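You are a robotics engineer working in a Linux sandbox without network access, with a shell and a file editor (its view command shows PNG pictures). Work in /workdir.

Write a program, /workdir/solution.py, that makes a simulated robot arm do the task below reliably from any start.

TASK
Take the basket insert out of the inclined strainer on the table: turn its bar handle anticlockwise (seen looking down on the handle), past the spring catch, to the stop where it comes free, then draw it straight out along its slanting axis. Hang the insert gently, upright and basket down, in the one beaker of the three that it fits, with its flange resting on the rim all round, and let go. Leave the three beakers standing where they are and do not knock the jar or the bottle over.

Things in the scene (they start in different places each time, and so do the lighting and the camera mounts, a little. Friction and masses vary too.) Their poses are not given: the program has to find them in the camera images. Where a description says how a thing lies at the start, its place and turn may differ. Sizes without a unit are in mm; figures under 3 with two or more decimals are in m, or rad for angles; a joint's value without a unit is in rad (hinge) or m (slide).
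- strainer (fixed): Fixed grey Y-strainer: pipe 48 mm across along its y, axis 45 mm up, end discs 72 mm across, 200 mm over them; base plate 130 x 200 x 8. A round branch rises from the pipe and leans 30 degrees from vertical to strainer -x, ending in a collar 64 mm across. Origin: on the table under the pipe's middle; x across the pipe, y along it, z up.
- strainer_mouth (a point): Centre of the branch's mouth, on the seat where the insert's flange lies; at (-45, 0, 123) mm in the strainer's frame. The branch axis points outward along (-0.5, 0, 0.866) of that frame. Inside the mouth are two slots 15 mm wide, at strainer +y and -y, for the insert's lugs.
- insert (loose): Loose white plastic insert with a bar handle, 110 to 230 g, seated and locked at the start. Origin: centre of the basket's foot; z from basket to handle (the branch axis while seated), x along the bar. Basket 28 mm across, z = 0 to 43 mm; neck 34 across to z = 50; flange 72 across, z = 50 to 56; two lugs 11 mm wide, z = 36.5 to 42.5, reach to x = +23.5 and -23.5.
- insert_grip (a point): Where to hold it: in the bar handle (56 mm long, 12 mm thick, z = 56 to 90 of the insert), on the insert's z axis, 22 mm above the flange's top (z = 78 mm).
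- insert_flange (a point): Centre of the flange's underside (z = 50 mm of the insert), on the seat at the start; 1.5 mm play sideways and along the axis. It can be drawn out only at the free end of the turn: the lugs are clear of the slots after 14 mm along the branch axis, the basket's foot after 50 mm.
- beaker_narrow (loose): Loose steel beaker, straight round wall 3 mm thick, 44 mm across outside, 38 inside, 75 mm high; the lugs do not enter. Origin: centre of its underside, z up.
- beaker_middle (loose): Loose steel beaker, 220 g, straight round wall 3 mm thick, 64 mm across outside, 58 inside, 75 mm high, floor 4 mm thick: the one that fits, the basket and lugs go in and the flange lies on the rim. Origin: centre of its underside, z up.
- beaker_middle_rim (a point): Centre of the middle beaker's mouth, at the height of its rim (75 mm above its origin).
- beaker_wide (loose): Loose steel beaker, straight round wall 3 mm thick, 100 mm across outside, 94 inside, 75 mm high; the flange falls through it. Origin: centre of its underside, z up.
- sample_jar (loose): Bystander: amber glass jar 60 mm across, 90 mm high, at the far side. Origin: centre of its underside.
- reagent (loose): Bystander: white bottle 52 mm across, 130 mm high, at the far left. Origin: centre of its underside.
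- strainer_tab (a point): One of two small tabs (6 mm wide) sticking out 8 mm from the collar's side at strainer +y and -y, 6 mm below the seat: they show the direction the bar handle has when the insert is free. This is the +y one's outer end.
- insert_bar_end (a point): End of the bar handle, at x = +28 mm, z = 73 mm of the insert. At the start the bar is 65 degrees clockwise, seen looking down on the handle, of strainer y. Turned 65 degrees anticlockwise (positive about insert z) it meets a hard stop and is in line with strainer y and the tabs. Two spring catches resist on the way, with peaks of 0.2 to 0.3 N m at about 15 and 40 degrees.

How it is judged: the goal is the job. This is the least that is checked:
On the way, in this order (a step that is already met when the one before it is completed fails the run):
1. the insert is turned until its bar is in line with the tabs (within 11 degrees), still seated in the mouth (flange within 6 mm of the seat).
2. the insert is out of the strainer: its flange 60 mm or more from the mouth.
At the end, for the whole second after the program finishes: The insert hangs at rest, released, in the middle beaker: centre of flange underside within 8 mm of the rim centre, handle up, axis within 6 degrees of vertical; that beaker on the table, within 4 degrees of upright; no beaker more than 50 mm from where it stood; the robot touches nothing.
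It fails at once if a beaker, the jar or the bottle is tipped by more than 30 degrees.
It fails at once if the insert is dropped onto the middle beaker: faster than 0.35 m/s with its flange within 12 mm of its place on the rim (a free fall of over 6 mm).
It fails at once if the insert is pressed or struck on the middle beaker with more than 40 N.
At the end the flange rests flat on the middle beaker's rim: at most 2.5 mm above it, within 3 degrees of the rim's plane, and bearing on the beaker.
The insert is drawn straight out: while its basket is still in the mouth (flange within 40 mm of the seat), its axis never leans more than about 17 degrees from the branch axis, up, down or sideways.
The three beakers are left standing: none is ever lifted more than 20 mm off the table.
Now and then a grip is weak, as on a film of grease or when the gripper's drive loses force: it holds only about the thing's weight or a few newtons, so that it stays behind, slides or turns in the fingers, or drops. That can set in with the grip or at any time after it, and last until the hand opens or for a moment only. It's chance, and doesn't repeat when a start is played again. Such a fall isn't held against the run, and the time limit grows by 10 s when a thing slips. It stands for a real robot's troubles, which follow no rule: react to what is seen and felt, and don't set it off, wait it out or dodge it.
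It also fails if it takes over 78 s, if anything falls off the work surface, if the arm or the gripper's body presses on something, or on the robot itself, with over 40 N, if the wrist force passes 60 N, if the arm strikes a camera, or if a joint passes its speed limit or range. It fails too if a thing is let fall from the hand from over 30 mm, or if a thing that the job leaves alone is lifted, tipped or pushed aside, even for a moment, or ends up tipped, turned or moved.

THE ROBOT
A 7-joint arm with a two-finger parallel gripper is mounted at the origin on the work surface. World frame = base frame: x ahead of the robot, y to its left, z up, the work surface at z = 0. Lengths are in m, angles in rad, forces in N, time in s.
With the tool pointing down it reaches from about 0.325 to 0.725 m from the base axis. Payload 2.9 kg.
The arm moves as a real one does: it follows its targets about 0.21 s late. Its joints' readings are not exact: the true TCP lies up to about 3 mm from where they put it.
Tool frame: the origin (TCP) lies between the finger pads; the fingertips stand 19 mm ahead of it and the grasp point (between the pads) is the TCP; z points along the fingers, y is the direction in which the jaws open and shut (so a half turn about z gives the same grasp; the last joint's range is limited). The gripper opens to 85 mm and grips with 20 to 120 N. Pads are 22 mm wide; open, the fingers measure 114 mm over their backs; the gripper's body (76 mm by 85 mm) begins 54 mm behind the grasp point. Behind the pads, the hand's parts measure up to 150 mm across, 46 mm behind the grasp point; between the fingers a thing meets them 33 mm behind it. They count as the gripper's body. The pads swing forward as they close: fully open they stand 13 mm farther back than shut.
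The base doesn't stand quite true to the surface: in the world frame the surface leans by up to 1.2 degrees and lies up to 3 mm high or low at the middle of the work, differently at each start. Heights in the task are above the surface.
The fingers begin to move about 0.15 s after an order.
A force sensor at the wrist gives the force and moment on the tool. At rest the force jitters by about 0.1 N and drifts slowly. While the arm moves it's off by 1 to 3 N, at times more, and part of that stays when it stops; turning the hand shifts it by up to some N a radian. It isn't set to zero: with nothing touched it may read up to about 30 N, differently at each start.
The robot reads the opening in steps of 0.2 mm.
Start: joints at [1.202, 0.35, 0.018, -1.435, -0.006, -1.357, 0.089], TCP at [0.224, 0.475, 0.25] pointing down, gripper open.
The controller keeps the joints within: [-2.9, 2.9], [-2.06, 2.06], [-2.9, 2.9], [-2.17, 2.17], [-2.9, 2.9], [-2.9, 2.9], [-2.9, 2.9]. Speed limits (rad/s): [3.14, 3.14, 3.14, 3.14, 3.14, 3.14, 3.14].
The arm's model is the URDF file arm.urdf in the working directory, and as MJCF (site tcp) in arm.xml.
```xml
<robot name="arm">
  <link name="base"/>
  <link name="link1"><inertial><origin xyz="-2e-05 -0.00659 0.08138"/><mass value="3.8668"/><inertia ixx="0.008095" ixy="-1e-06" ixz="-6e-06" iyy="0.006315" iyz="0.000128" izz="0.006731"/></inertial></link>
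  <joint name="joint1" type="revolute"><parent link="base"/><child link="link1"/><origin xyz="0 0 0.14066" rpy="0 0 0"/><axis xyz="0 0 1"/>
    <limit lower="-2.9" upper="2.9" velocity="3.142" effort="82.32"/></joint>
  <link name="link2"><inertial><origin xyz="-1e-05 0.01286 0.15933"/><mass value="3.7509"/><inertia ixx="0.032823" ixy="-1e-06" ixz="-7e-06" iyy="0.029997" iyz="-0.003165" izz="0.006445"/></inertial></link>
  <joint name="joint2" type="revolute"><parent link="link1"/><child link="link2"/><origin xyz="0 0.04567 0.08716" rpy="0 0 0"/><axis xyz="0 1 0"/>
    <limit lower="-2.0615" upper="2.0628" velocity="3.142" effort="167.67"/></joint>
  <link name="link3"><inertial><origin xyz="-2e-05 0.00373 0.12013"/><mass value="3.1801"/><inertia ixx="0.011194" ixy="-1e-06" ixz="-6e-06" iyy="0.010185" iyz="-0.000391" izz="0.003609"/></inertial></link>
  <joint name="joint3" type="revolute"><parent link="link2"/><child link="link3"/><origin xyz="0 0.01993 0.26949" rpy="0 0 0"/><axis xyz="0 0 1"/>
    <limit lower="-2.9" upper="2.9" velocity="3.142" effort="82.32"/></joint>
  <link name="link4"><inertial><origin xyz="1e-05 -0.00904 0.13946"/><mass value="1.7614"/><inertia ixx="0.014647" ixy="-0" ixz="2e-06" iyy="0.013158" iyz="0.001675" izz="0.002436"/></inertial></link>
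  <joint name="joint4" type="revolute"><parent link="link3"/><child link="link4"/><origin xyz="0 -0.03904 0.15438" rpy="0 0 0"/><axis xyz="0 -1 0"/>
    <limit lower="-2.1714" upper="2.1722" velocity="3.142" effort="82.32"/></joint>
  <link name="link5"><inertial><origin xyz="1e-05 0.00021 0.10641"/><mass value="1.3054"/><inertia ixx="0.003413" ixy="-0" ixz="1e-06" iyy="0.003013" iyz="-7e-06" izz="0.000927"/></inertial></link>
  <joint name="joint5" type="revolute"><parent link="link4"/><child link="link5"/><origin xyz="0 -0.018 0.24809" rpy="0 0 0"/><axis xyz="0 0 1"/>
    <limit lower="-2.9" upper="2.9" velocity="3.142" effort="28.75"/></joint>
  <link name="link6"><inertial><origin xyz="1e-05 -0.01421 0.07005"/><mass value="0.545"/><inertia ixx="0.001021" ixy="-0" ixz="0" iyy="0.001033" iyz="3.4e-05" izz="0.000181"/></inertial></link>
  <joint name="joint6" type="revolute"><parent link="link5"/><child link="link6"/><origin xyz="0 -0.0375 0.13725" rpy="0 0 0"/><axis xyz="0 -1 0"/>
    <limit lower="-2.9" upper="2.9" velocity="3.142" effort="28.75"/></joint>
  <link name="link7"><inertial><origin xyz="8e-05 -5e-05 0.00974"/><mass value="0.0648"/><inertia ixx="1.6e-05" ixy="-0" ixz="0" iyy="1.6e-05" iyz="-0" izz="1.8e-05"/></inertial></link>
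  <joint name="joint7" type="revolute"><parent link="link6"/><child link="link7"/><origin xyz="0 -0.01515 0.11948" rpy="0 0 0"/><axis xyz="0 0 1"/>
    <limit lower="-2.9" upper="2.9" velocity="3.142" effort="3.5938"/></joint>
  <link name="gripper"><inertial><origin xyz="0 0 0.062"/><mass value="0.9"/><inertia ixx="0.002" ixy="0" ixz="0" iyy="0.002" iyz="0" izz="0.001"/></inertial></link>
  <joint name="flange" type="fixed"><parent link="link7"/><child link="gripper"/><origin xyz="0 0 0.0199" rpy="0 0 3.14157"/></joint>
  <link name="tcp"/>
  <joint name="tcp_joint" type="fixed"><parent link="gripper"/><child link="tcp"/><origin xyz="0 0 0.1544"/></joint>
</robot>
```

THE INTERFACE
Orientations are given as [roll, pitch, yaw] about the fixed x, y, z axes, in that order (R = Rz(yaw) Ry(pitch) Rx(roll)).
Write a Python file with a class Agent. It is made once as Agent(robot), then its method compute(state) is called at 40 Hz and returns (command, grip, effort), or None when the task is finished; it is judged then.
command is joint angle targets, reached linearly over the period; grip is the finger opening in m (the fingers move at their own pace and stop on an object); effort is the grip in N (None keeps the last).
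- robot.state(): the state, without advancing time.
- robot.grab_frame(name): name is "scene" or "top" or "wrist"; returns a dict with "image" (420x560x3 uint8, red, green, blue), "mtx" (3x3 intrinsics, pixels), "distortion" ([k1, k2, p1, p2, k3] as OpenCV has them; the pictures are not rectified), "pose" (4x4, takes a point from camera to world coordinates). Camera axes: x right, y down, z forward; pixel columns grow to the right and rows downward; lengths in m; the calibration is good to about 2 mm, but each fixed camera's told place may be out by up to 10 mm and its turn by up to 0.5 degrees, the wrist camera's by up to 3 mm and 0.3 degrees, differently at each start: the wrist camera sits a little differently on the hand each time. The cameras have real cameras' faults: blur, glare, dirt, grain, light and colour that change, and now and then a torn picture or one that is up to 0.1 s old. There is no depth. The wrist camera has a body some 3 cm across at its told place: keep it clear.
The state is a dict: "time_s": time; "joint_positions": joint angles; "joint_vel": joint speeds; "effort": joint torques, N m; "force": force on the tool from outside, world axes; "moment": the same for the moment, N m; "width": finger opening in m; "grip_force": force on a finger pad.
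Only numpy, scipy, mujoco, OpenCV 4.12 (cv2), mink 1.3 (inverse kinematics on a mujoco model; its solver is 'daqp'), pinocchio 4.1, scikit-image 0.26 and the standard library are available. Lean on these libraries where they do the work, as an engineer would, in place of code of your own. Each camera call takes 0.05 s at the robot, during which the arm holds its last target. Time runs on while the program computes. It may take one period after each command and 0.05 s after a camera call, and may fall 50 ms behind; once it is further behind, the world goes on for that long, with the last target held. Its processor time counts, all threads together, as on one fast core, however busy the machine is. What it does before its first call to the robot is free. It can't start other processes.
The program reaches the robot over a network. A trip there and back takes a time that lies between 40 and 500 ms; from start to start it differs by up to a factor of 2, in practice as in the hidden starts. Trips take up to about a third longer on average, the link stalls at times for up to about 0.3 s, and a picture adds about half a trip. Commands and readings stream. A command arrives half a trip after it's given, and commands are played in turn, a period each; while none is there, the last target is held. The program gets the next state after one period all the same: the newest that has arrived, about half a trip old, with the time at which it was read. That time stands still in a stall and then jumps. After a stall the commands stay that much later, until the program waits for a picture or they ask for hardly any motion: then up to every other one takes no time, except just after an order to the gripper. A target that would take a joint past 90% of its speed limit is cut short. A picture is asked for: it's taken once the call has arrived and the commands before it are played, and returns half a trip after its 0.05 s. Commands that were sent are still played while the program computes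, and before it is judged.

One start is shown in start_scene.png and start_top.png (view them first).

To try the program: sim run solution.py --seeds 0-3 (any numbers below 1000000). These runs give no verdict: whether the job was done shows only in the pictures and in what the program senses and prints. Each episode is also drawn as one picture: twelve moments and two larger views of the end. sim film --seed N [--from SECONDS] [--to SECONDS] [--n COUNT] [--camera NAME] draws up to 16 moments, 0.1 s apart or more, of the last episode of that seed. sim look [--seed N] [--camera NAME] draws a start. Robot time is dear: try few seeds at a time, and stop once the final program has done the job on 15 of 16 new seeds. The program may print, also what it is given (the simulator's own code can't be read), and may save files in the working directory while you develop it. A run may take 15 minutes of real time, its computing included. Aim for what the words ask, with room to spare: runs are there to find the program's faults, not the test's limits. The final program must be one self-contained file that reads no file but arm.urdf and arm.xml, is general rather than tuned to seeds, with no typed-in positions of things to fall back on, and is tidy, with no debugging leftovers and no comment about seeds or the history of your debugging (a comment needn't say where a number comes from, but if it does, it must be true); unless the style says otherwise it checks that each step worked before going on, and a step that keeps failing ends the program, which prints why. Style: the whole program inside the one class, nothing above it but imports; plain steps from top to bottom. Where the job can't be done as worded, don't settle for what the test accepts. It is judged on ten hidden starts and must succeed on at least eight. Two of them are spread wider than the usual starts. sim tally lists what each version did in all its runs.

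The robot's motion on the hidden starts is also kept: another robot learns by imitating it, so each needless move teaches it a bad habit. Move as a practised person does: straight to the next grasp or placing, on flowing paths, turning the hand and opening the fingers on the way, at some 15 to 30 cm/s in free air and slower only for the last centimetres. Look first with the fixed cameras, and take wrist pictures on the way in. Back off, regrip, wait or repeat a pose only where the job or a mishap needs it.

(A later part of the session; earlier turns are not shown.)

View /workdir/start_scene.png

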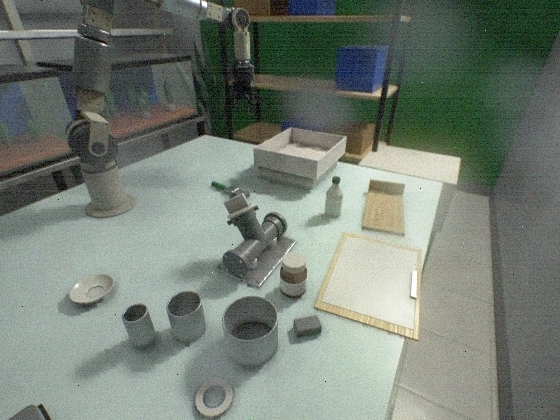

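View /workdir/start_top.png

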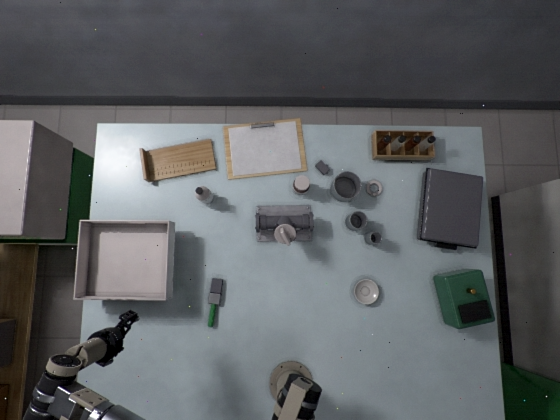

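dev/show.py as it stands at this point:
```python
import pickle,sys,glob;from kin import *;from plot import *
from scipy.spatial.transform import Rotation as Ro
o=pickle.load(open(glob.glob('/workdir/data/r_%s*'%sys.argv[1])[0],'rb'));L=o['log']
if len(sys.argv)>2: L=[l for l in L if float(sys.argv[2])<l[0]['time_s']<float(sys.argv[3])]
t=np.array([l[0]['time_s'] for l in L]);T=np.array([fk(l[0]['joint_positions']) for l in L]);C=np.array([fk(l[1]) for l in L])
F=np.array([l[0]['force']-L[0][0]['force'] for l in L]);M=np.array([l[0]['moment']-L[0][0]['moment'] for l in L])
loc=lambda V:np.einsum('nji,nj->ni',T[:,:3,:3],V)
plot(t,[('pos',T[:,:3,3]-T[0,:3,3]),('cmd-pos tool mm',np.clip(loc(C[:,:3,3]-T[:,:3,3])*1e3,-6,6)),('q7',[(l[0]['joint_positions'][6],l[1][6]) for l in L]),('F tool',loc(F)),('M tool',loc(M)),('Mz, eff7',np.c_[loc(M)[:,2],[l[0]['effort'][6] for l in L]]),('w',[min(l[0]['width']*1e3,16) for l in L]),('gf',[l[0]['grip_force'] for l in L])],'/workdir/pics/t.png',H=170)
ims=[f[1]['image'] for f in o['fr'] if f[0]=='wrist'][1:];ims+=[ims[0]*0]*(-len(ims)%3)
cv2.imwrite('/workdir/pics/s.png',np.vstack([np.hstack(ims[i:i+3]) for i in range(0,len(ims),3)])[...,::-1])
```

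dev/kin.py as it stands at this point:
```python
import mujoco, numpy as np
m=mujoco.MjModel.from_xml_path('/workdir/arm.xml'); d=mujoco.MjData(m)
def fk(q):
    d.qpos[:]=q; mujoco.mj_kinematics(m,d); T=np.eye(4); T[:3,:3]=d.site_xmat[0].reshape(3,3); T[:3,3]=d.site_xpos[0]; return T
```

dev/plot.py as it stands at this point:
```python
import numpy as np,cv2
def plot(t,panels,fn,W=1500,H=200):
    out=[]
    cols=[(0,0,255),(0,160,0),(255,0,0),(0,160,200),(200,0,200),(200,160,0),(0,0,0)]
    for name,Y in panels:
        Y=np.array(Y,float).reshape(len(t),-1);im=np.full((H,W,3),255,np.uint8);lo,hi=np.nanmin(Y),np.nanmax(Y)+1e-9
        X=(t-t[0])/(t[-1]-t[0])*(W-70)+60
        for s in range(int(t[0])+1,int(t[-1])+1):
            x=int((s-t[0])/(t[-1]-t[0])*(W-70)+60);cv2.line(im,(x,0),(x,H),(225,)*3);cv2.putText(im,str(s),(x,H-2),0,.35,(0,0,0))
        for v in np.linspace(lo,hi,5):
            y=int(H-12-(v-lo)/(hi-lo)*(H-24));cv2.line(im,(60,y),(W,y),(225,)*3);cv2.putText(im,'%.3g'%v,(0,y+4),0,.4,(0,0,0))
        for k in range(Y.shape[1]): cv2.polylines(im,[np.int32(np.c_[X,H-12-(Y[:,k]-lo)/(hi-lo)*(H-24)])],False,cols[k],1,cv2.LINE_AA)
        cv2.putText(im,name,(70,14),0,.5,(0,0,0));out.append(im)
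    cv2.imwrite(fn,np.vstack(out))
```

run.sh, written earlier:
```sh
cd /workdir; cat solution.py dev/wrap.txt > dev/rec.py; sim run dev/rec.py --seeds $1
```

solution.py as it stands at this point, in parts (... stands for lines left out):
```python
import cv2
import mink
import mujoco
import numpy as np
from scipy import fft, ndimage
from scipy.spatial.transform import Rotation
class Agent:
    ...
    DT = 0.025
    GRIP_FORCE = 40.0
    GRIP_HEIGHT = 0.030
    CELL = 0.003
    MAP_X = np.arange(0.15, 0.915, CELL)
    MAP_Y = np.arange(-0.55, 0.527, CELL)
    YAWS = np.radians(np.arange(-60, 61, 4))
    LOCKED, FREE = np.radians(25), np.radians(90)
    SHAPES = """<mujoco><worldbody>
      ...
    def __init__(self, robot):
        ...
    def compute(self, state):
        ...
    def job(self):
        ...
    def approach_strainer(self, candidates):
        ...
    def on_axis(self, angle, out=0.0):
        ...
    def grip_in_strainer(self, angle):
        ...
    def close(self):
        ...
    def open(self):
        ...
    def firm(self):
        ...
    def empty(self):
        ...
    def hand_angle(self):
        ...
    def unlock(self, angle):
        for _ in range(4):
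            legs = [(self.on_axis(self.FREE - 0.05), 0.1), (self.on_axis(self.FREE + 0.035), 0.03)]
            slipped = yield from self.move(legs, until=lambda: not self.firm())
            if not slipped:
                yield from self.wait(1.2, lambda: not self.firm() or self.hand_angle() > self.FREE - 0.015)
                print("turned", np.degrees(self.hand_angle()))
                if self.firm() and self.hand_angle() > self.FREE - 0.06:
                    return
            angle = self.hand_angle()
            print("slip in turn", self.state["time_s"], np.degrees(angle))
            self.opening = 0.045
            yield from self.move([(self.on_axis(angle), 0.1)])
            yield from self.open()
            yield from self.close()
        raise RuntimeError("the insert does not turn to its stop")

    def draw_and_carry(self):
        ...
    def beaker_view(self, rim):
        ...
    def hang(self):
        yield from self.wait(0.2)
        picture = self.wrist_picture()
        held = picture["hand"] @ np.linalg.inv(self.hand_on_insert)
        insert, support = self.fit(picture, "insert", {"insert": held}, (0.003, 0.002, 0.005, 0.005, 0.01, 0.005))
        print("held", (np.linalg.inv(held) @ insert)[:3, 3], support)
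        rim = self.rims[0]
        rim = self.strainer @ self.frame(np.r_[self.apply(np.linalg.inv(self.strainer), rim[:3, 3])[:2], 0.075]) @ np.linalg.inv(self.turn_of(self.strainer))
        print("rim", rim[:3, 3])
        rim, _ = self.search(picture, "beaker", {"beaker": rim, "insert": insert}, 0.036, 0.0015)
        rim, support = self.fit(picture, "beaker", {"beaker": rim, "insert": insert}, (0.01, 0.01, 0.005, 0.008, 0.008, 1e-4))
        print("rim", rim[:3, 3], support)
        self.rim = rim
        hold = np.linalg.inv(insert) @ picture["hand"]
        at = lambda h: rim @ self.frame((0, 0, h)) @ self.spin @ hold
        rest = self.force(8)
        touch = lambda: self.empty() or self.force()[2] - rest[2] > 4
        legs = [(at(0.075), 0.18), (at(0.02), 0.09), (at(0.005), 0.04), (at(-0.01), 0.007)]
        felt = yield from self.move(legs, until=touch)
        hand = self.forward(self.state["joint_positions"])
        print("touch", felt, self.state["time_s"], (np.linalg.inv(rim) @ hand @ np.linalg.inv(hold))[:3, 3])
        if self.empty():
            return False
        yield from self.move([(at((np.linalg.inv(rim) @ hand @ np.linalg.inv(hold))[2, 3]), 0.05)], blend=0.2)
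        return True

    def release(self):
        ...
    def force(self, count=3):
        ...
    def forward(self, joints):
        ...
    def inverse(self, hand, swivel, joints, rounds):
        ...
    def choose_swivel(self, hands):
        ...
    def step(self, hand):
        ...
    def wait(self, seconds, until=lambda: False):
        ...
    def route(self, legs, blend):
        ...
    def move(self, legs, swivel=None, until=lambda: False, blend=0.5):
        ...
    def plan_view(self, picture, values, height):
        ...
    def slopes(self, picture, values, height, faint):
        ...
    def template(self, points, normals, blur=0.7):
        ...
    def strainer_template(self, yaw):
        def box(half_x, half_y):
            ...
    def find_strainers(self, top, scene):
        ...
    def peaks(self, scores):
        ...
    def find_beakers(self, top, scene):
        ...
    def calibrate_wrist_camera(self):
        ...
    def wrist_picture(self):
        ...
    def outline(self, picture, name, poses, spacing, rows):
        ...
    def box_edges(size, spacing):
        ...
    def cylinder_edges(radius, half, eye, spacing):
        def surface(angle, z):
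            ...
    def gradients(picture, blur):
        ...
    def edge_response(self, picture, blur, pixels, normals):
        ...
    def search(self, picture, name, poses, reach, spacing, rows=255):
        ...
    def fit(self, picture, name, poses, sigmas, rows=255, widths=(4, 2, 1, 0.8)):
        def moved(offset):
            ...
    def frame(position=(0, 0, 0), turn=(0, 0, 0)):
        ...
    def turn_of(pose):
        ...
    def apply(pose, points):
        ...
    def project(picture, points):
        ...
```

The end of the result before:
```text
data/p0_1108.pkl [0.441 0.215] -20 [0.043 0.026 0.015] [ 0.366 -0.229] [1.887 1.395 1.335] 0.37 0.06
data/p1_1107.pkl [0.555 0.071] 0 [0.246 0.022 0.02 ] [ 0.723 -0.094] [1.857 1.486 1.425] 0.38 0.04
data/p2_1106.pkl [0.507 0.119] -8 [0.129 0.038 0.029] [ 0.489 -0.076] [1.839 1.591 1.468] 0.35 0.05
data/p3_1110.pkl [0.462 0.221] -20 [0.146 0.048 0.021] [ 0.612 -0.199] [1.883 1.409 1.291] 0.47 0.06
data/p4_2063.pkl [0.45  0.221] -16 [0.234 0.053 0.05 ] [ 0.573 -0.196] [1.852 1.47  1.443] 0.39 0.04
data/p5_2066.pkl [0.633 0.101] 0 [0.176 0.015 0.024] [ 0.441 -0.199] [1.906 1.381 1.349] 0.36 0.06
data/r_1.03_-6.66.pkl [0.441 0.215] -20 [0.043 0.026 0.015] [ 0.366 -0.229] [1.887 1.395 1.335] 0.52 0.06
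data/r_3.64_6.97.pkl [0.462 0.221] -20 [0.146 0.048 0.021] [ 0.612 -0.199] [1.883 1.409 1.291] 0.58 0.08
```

```bash
cd /workdir; bash dev/run.sh 0-3
```

```text
seed 0: ran (18.61 s, 0.49 s of it while the program computed)
  peaks (forces smoothed over 0.04 s; joint_speed as a share of its limit): {'wrist_N': 17.89, 'joint_speed': 0.39}
  printed:
    pads [-0.0001  0.0013 -0.0022] 0.6666666666666666
    strainer [0.462 0.221 0.   ] -0.2
    seat [0.4067 0.2276 0.1243] 0.5511551155115512
    turned 89.43753543343928
    held [-0.0006  0.0012 -0.0001] 0.45
    rim [ 0.612  -0.199   0.0746]
    rim [ 0.601  -0.2012  0.0701] 0.7785234899328859
    touch True 14.6917 [0.0003 0.0005 0.0024]
    end [0.0001 0.0006 0.0008] 0.6136363636363636
    /workdir/data/r_3.64_6.97.pkl [(0.0, 0.79), (3.3, 0.17), (11.5, 0.1)]
seed 1: ran (16.91 s, 0.52 s of it while the program computed)
  peaks (forces smoothed over 0.04 s; joint_speed as a share of its limit): {'wrist_N': 18.87, 'joint_speed': 0.43}
  printed:
    pads [ 0.0001 -0.0025  0.0003] 0.63
    strainer [0.441 0.215 0.   ] -0.4
    seat [0.4031 0.2148 0.1235] 0.5577211394302849
    turned 89.62288320560953
    held [-0.0014 -0.0001  0.0014] 0.3939393939393939
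    rim [ 0.3662 -0.2289  0.0829]
    rim [ 0.3677 -0.2429  0.0775] 0.6258503401360545
    touch True 13.4667 [0.0003 0.     0.0018]
    end [ 0.0008  0.0007 -0.0025] 0.75
    /workdir/data/r_1.03_-6.66.pkl [(0.0, 0.82), (2.8, 0.19), (10.5, 0.1), (15.2, 0.04)]
seed 2: ran (17.99 s, 0.54 s of it while the program computed)
  peaks (forces smoothed over 0.04 s; joint_speed as a share of its limit): {'wrist_N': 16.53, 'joint_speed': 0.6}
  printed:
    pads [-0.0006  0.0007 -0.0003] 0.64
    strainer [0.555 0.071 0.   ] -0.4
    seat [0.4975 0.0676 0.1167] 0.5837479270315091
    turned 89.46383486900608
    held [0.0007 0.0006 0.0037] 0.5454545454545454
    rim [ 0.723  -0.094   0.0702]
    rim [ 0.7079 -0.0973  0.0695] 0.6524822695035462
    touch True 14.3083 [0.0001 0.0002 0.003 ]
    end [-0.0005 -0.     -0.0032] 0.7923076923076923
    /workdir/data/r_-0.27_-2.52.pkl [(0.0, 0.7), (3.8, 0.15), (11.3, 0.09), (16.2, 0.04)]
seed 3: ran (17.76 s, 0.72 s of it while the program computed)
  peaks (forces smoothed over 0.04 s; joint_speed as a share of its limit): {'wrist_N': 18.32, 'joint_speed': 0.59}
  printed:
    pads [ 0.0014  0.0005 -0.0029] 0.6764705882352942
    strainer [0.507 0.119 0.   ] -0.8
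    seat [0.454  0.1256 0.1156] 0.6144
    turned 89.65781618588494
    held [-0.0001  0.0011 -0.0011] 0.5576923076923077
    rim [ 0.4891 -0.076   0.0695]
    rim [ 0.4831 -0.0707  0.0651] 0.8027210884353742
    touch True 13.875 [ 0.0002 -0.0002  0.003 ]
    end [0.0005 0.0001 0.0011] 0.6590909090909091
    /workdir/data/r_3.30_0.01.pkl [(0.0, 0.87), (3.7, 0.18), (10.8, 0.09)]
seed 0 drawn, picture: /workdir/pics/film_15_0.png
seed 1 drawn, picture: /workdir/pics/film_15_1.png
seed 2 drawn, picture: /workdir/pics/film_15_2.png
seed 3 drawn, picture: /workdir/pics/film_15_3.png
4 run
```

```bash
cd /workdir/dev; python show.py -0.27 1 20
```

View /workdir/pics/t.png

View /workdir/pics/s.png

View /workdir/pics/film_15_3.png

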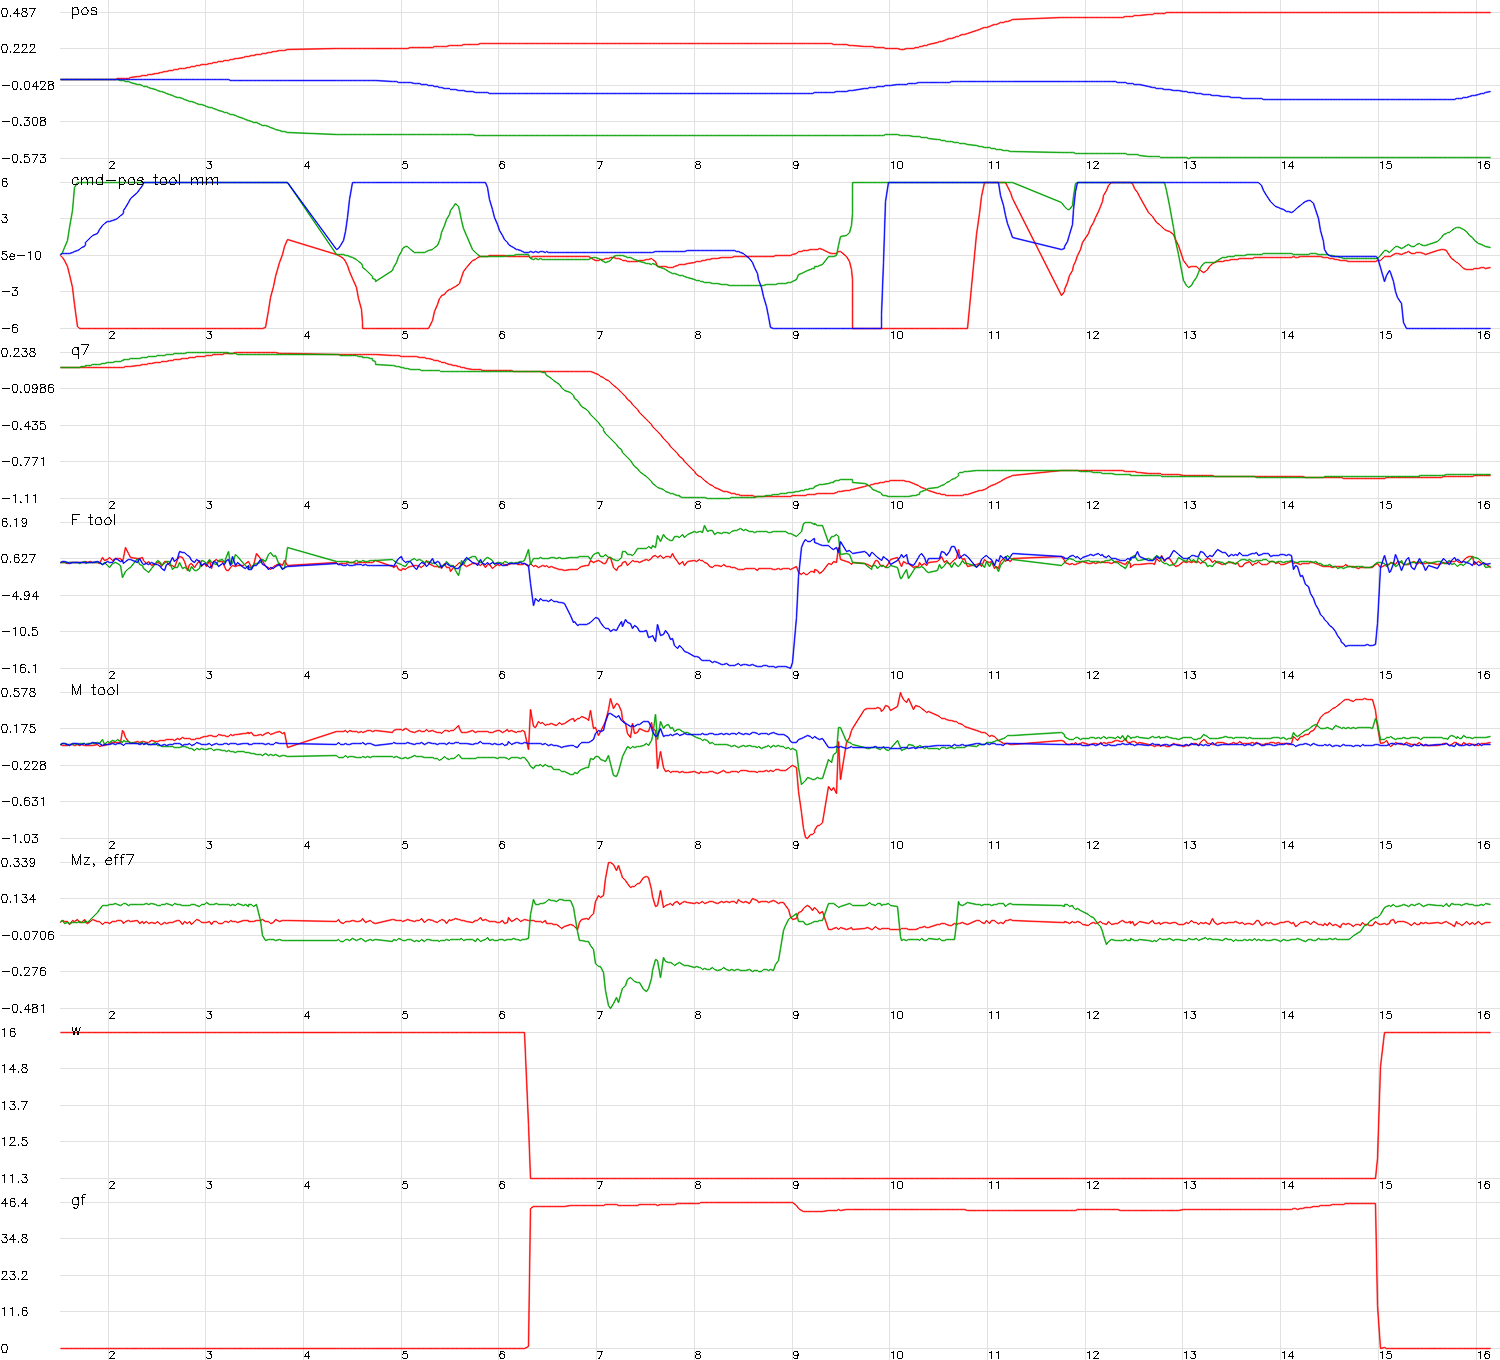

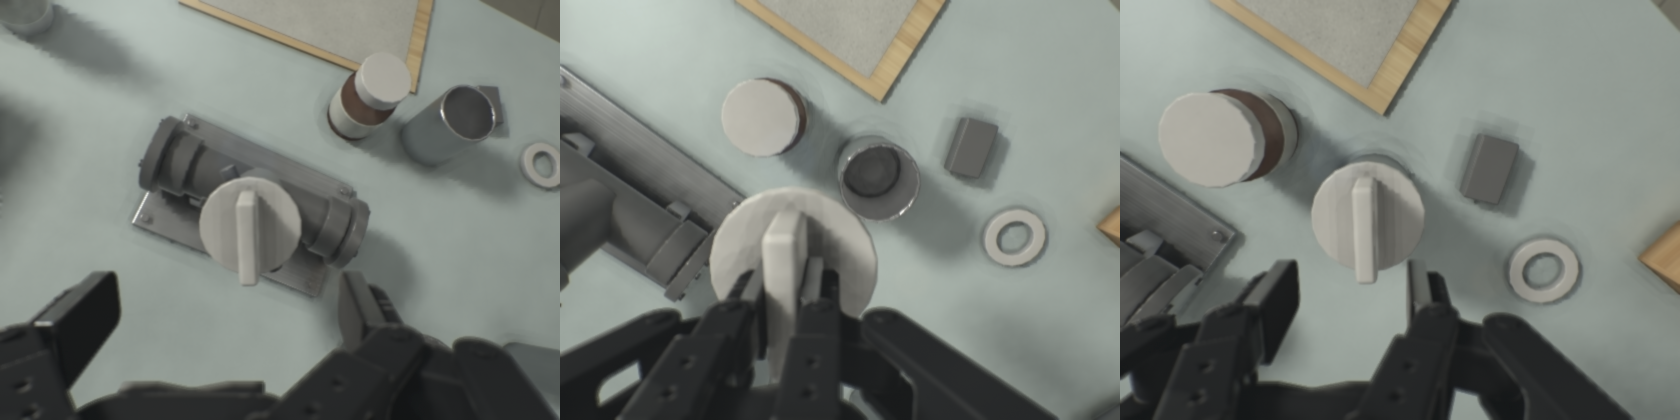

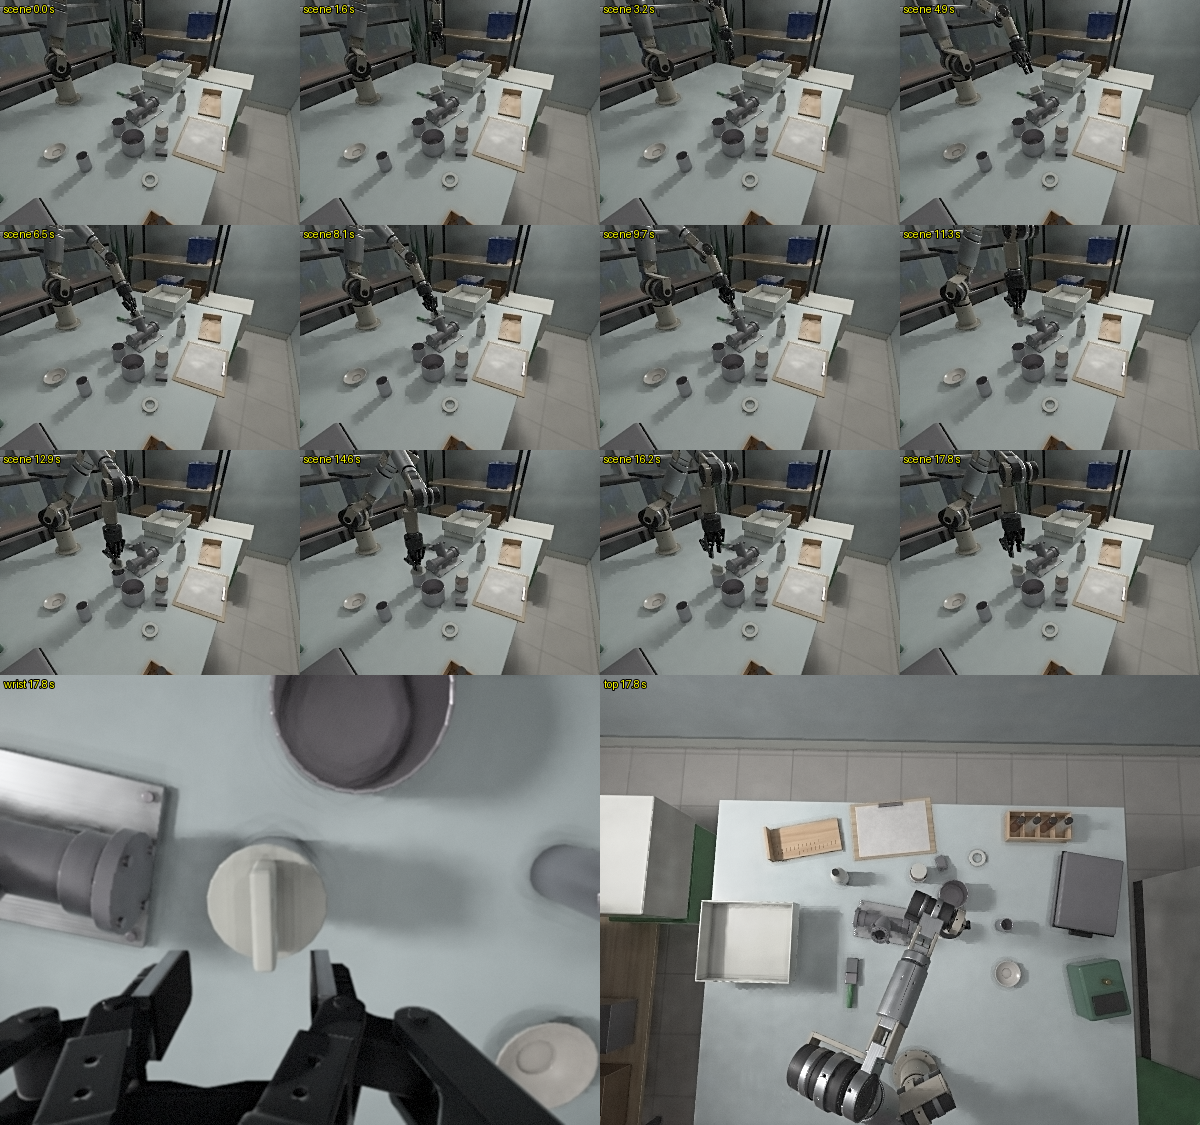

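```bash
cd /workdir; python - <<'E'
s=open('solution.py').read()
s=s.replace("(self.on_axis(self.FREE + 0.035), 0.03)]","(self.on_axis(self.FREE + 0.11), 0.025)]").replace("self.hand_angle() > self.FREE - 0.015)","self.hand_angle() > self.FREE + 0.085)")
s=s.replace("(at(0.005), 0.04)","(at(0.007), 0.04)")
open('solution.py','w').write(s)
E
bash dev/run.sh 4-9
cat > dev/tq.py <<'E'
import pickle,sys,glob,os;from kin import *;from plot import *
fs=sorted(glob.glob('/workdir/data/r_*'),key=os.path.getmtime)[-int(sys.argv[1]):]
P=[];g=np.arange(0,75,.25)
for f in fs:
    L=pickle.load(open(f,'rb'))['log'];k=[i for i,l in enumerate(L) if l[0]['grip_force']>20][0];L=L[k-3:]
    q=np.degrees([L[0][0]['joint_positions'][6]-l[0]['joint_positions'][6] for l in L[:160]]);e=q.argmax()
    z=fk(L[0][0]['joint_positions'])[:3,2];M=[(l[0]['moment']-L[0][0]['moment'])@z for l in L[:e]]
    P.append((f[-18:],np.interp(g,np.maximum.accumulate(q[:e]),M)))
plot(g/5,P,'/workdir/pics/t.png',H=150)
E
cd dev; python tq.py 6
```

View /workdir/pics/t.png

```text
seed 4: ran (19.02 s, 0.42 s of it while the program computed)
  peaks (forces smoothed over 0.04 s; joint_speed as a share of its limit): {'wrist_N': 20.54, 'joint_speed': 0.39}
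  printed:
    pads [0.0018 0.0004 0.0006] 0.6697247706422018
    strainer [0.45  0.221 0.   ] -0.4
    seat [0.4069 0.2261 0.1231] 0.5637181409295352
    turned 94.75062573740178
    held [0.     0.0011 0.0008] 0.6285714285714286
    rim [ 0.573  -0.1959  0.0813]
    rim [ 0.579  -0.1973  0.0738] 0.7430555555555556
    touch True 15.5333 [0.0003 0.0002 0.0027]
    end [0.     0.     0.0009] 0.6739130434782609
    /workdir/data/r_-8.22_-0.71.pkl [(0.0, 0.68), (2.9, 0.17), (12.5, 0.08), (17.2, 0.04)]
seed 5: ran (18.02 s, 0.42 s of it while the program computed)
  peaks (forces smoothed over 0.04 s; joint_speed as a share of its limit): {'wrist_N': 16.11, 'joint_speed': 0.5}
  printed:
    pads [0.0031 0.0002 0.0012] 0.5714285714285714
    strainer [0.633 0.101 0.   ] -0.2
    seat [0.5846 0.0982 0.1187] 0.5791788856304986
    turned 95.01251014389531
    held [0.0001 0.0001 0.0016] 0.5339805825242718
    rim [ 0.441  -0.199   0.0692]
    rim [ 0.4391 -0.2033  0.0658] 0.7534246575342466
    touch True 14.55 [0.0001 0.0002 0.0031]
    end [ 0.0001  0.0008 -0.0008] 0.6785714285714286
    /workdir/data/r_1.58_-8.19.pkl [(0.0, 0.67), (3.8, 0.14), (11.5, 0.09)]
seed 6: ran (18.27 s, 0.42 s of it while the program computed)
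  peaks (forces smoothed over 0.04 s; joint_speed as a share of its limit): {'wrist_N': 19.48, 'joint_speed': 0.86}
  printed:
    pads [ 0.0004  0.0003 -0.0013] 0.66
    strainer [0.528 0.026 0.   ] -1.4000000000000001
    seat [0.4819 0.0279 0.127 ] 0.4355400696864111
    turned 95.05400642420271
    held [ 0.0024 -0.     -0.0048] 0.5
    rim [ 0.615 -0.172  0.077]
    rim [ 0.6168 -0.1686  0.0756] 0.7379310344827587
    touch True 14.4667 [0.0002 0.     0.0025]
    end [ 0.0006 -0.0005  0.0013] 0.6956521739130435
    /workdir/data/r_-3.63_9.28.pkl [(0.0, 0.66), (3.6, 0.13), (11.3, 0.08), (16.5, 0.04)]
seed 7: ran (18.44 s, 0.51 s of it while the program computed)
  peaks (forces smoothed over 0.04 s; joint_speed as a share of its limit): {'wrist_N': 18.51, 'joint_speed': 0.55}
  printed:
    pads [ 0.0012 -0.0005 -0.0019] 0.6442307692307693
    strainer [0.573 0.107 0.   ] -0.2
    seat [0.5253 0.116  0.1199] 0.5662100456621004
    turned 94.87135963128601
    held [0.0005 0.0008 0.0025] 0.46
    rim [ 0.525  -0.142   0.0716]
    rim [ 0.5215 -0.1413  0.069 ] 0.7297297297297297
    touch True 14.8333 [0.0006 0.0001 0.0031]
    end [ 0.0001  0.0001 -0.0009] 0.6412213740458015
    /workdir/data/r_1.95_-6.52.pkl [(0.0, 0.68), (3.6, 0.16), (11.4, 0.1), (16.7, 0.03)]
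seed 8: ran (19.23 s, 0.42 s of it while the program computed)
  peaks (forces smoothed over 0.04 s; joint_speed as a share of its limit): {'wrist_N': 17.32, 'joint_speed': 0.4}
  printed:
    pads [ 0.0005 -0.0015  0.0002] 0.5
    strainer [0.519 0.173 0.   ] -0.6000000000000001
    seat [0.4681 0.1628 0.1207] 0.5110759493670886
    turned 94.8717823277475
    held [0.0004 0.0002 0.0018] 0.5196078431372549
    rim [ 0.519  -0.256   0.0762]
    rim [ 0.5167 -0.2504  0.0738] 0.7103448275862069
    touch True 15.475 [ 0.0001 -0.      0.0028]
    end [-0.0014  0.0003 -0.0012] 0.6865671641791045
    /workdir/data/r_-0.15_0.32.pkl [(0.0, 0.62), (3.5, 0.16), (12.3, 0.07), (17.3, 0.04)]
seed 9: ran (18.9 s, 0.37 s of it while the program computed)
  peaks (forces smoothed over 0.04 s; joint_speed as a share of its limit): {'wrist_N': 16.82, 'joint_speed': 0.39}
  printed:
    pads [0.0008 0.0006 0.0003] 0.5660377358490566
    strainer [0.543 0.11  0.   ] -0.4
    seat [0.4844 0.0944 0.1206] 0.6077441077441077
    turned 94.87117993222644
    held [-0.0009  0.0014 -0.0035] 0.5384615384615384
    rim [ 0.564  -0.079   0.0748]
    rim [ 0.5481 -0.0857  0.073 ] 0.7062937062937062
    touch True 15.275 [ 0.0001 -0.0001 -0.0019]
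    end [ 0.001  -0.0011 -0.001 ] 0.7014925373134329
    /workdir/data/r_-3.62_-2.42.pkl [(0.0, 0.59), (3.6, 0.15), (11.4, 0.1)]
seed 4 drawn, picture: /workdir/pics/film_21_4.png
seed 5 drawn, picture: /workdir/pics/film_21_5.png
seed 6 drawn, picture: /workdir/pics/film_21_6.png
seed 7 drawn, picture: /workdir/pics/film_21_7.png
seed 8 drawn, picture: /workdir/pics/film_21_8.png
seed 9 drawn, picture: /workdir/pics/film_21_9.png
6 run
```

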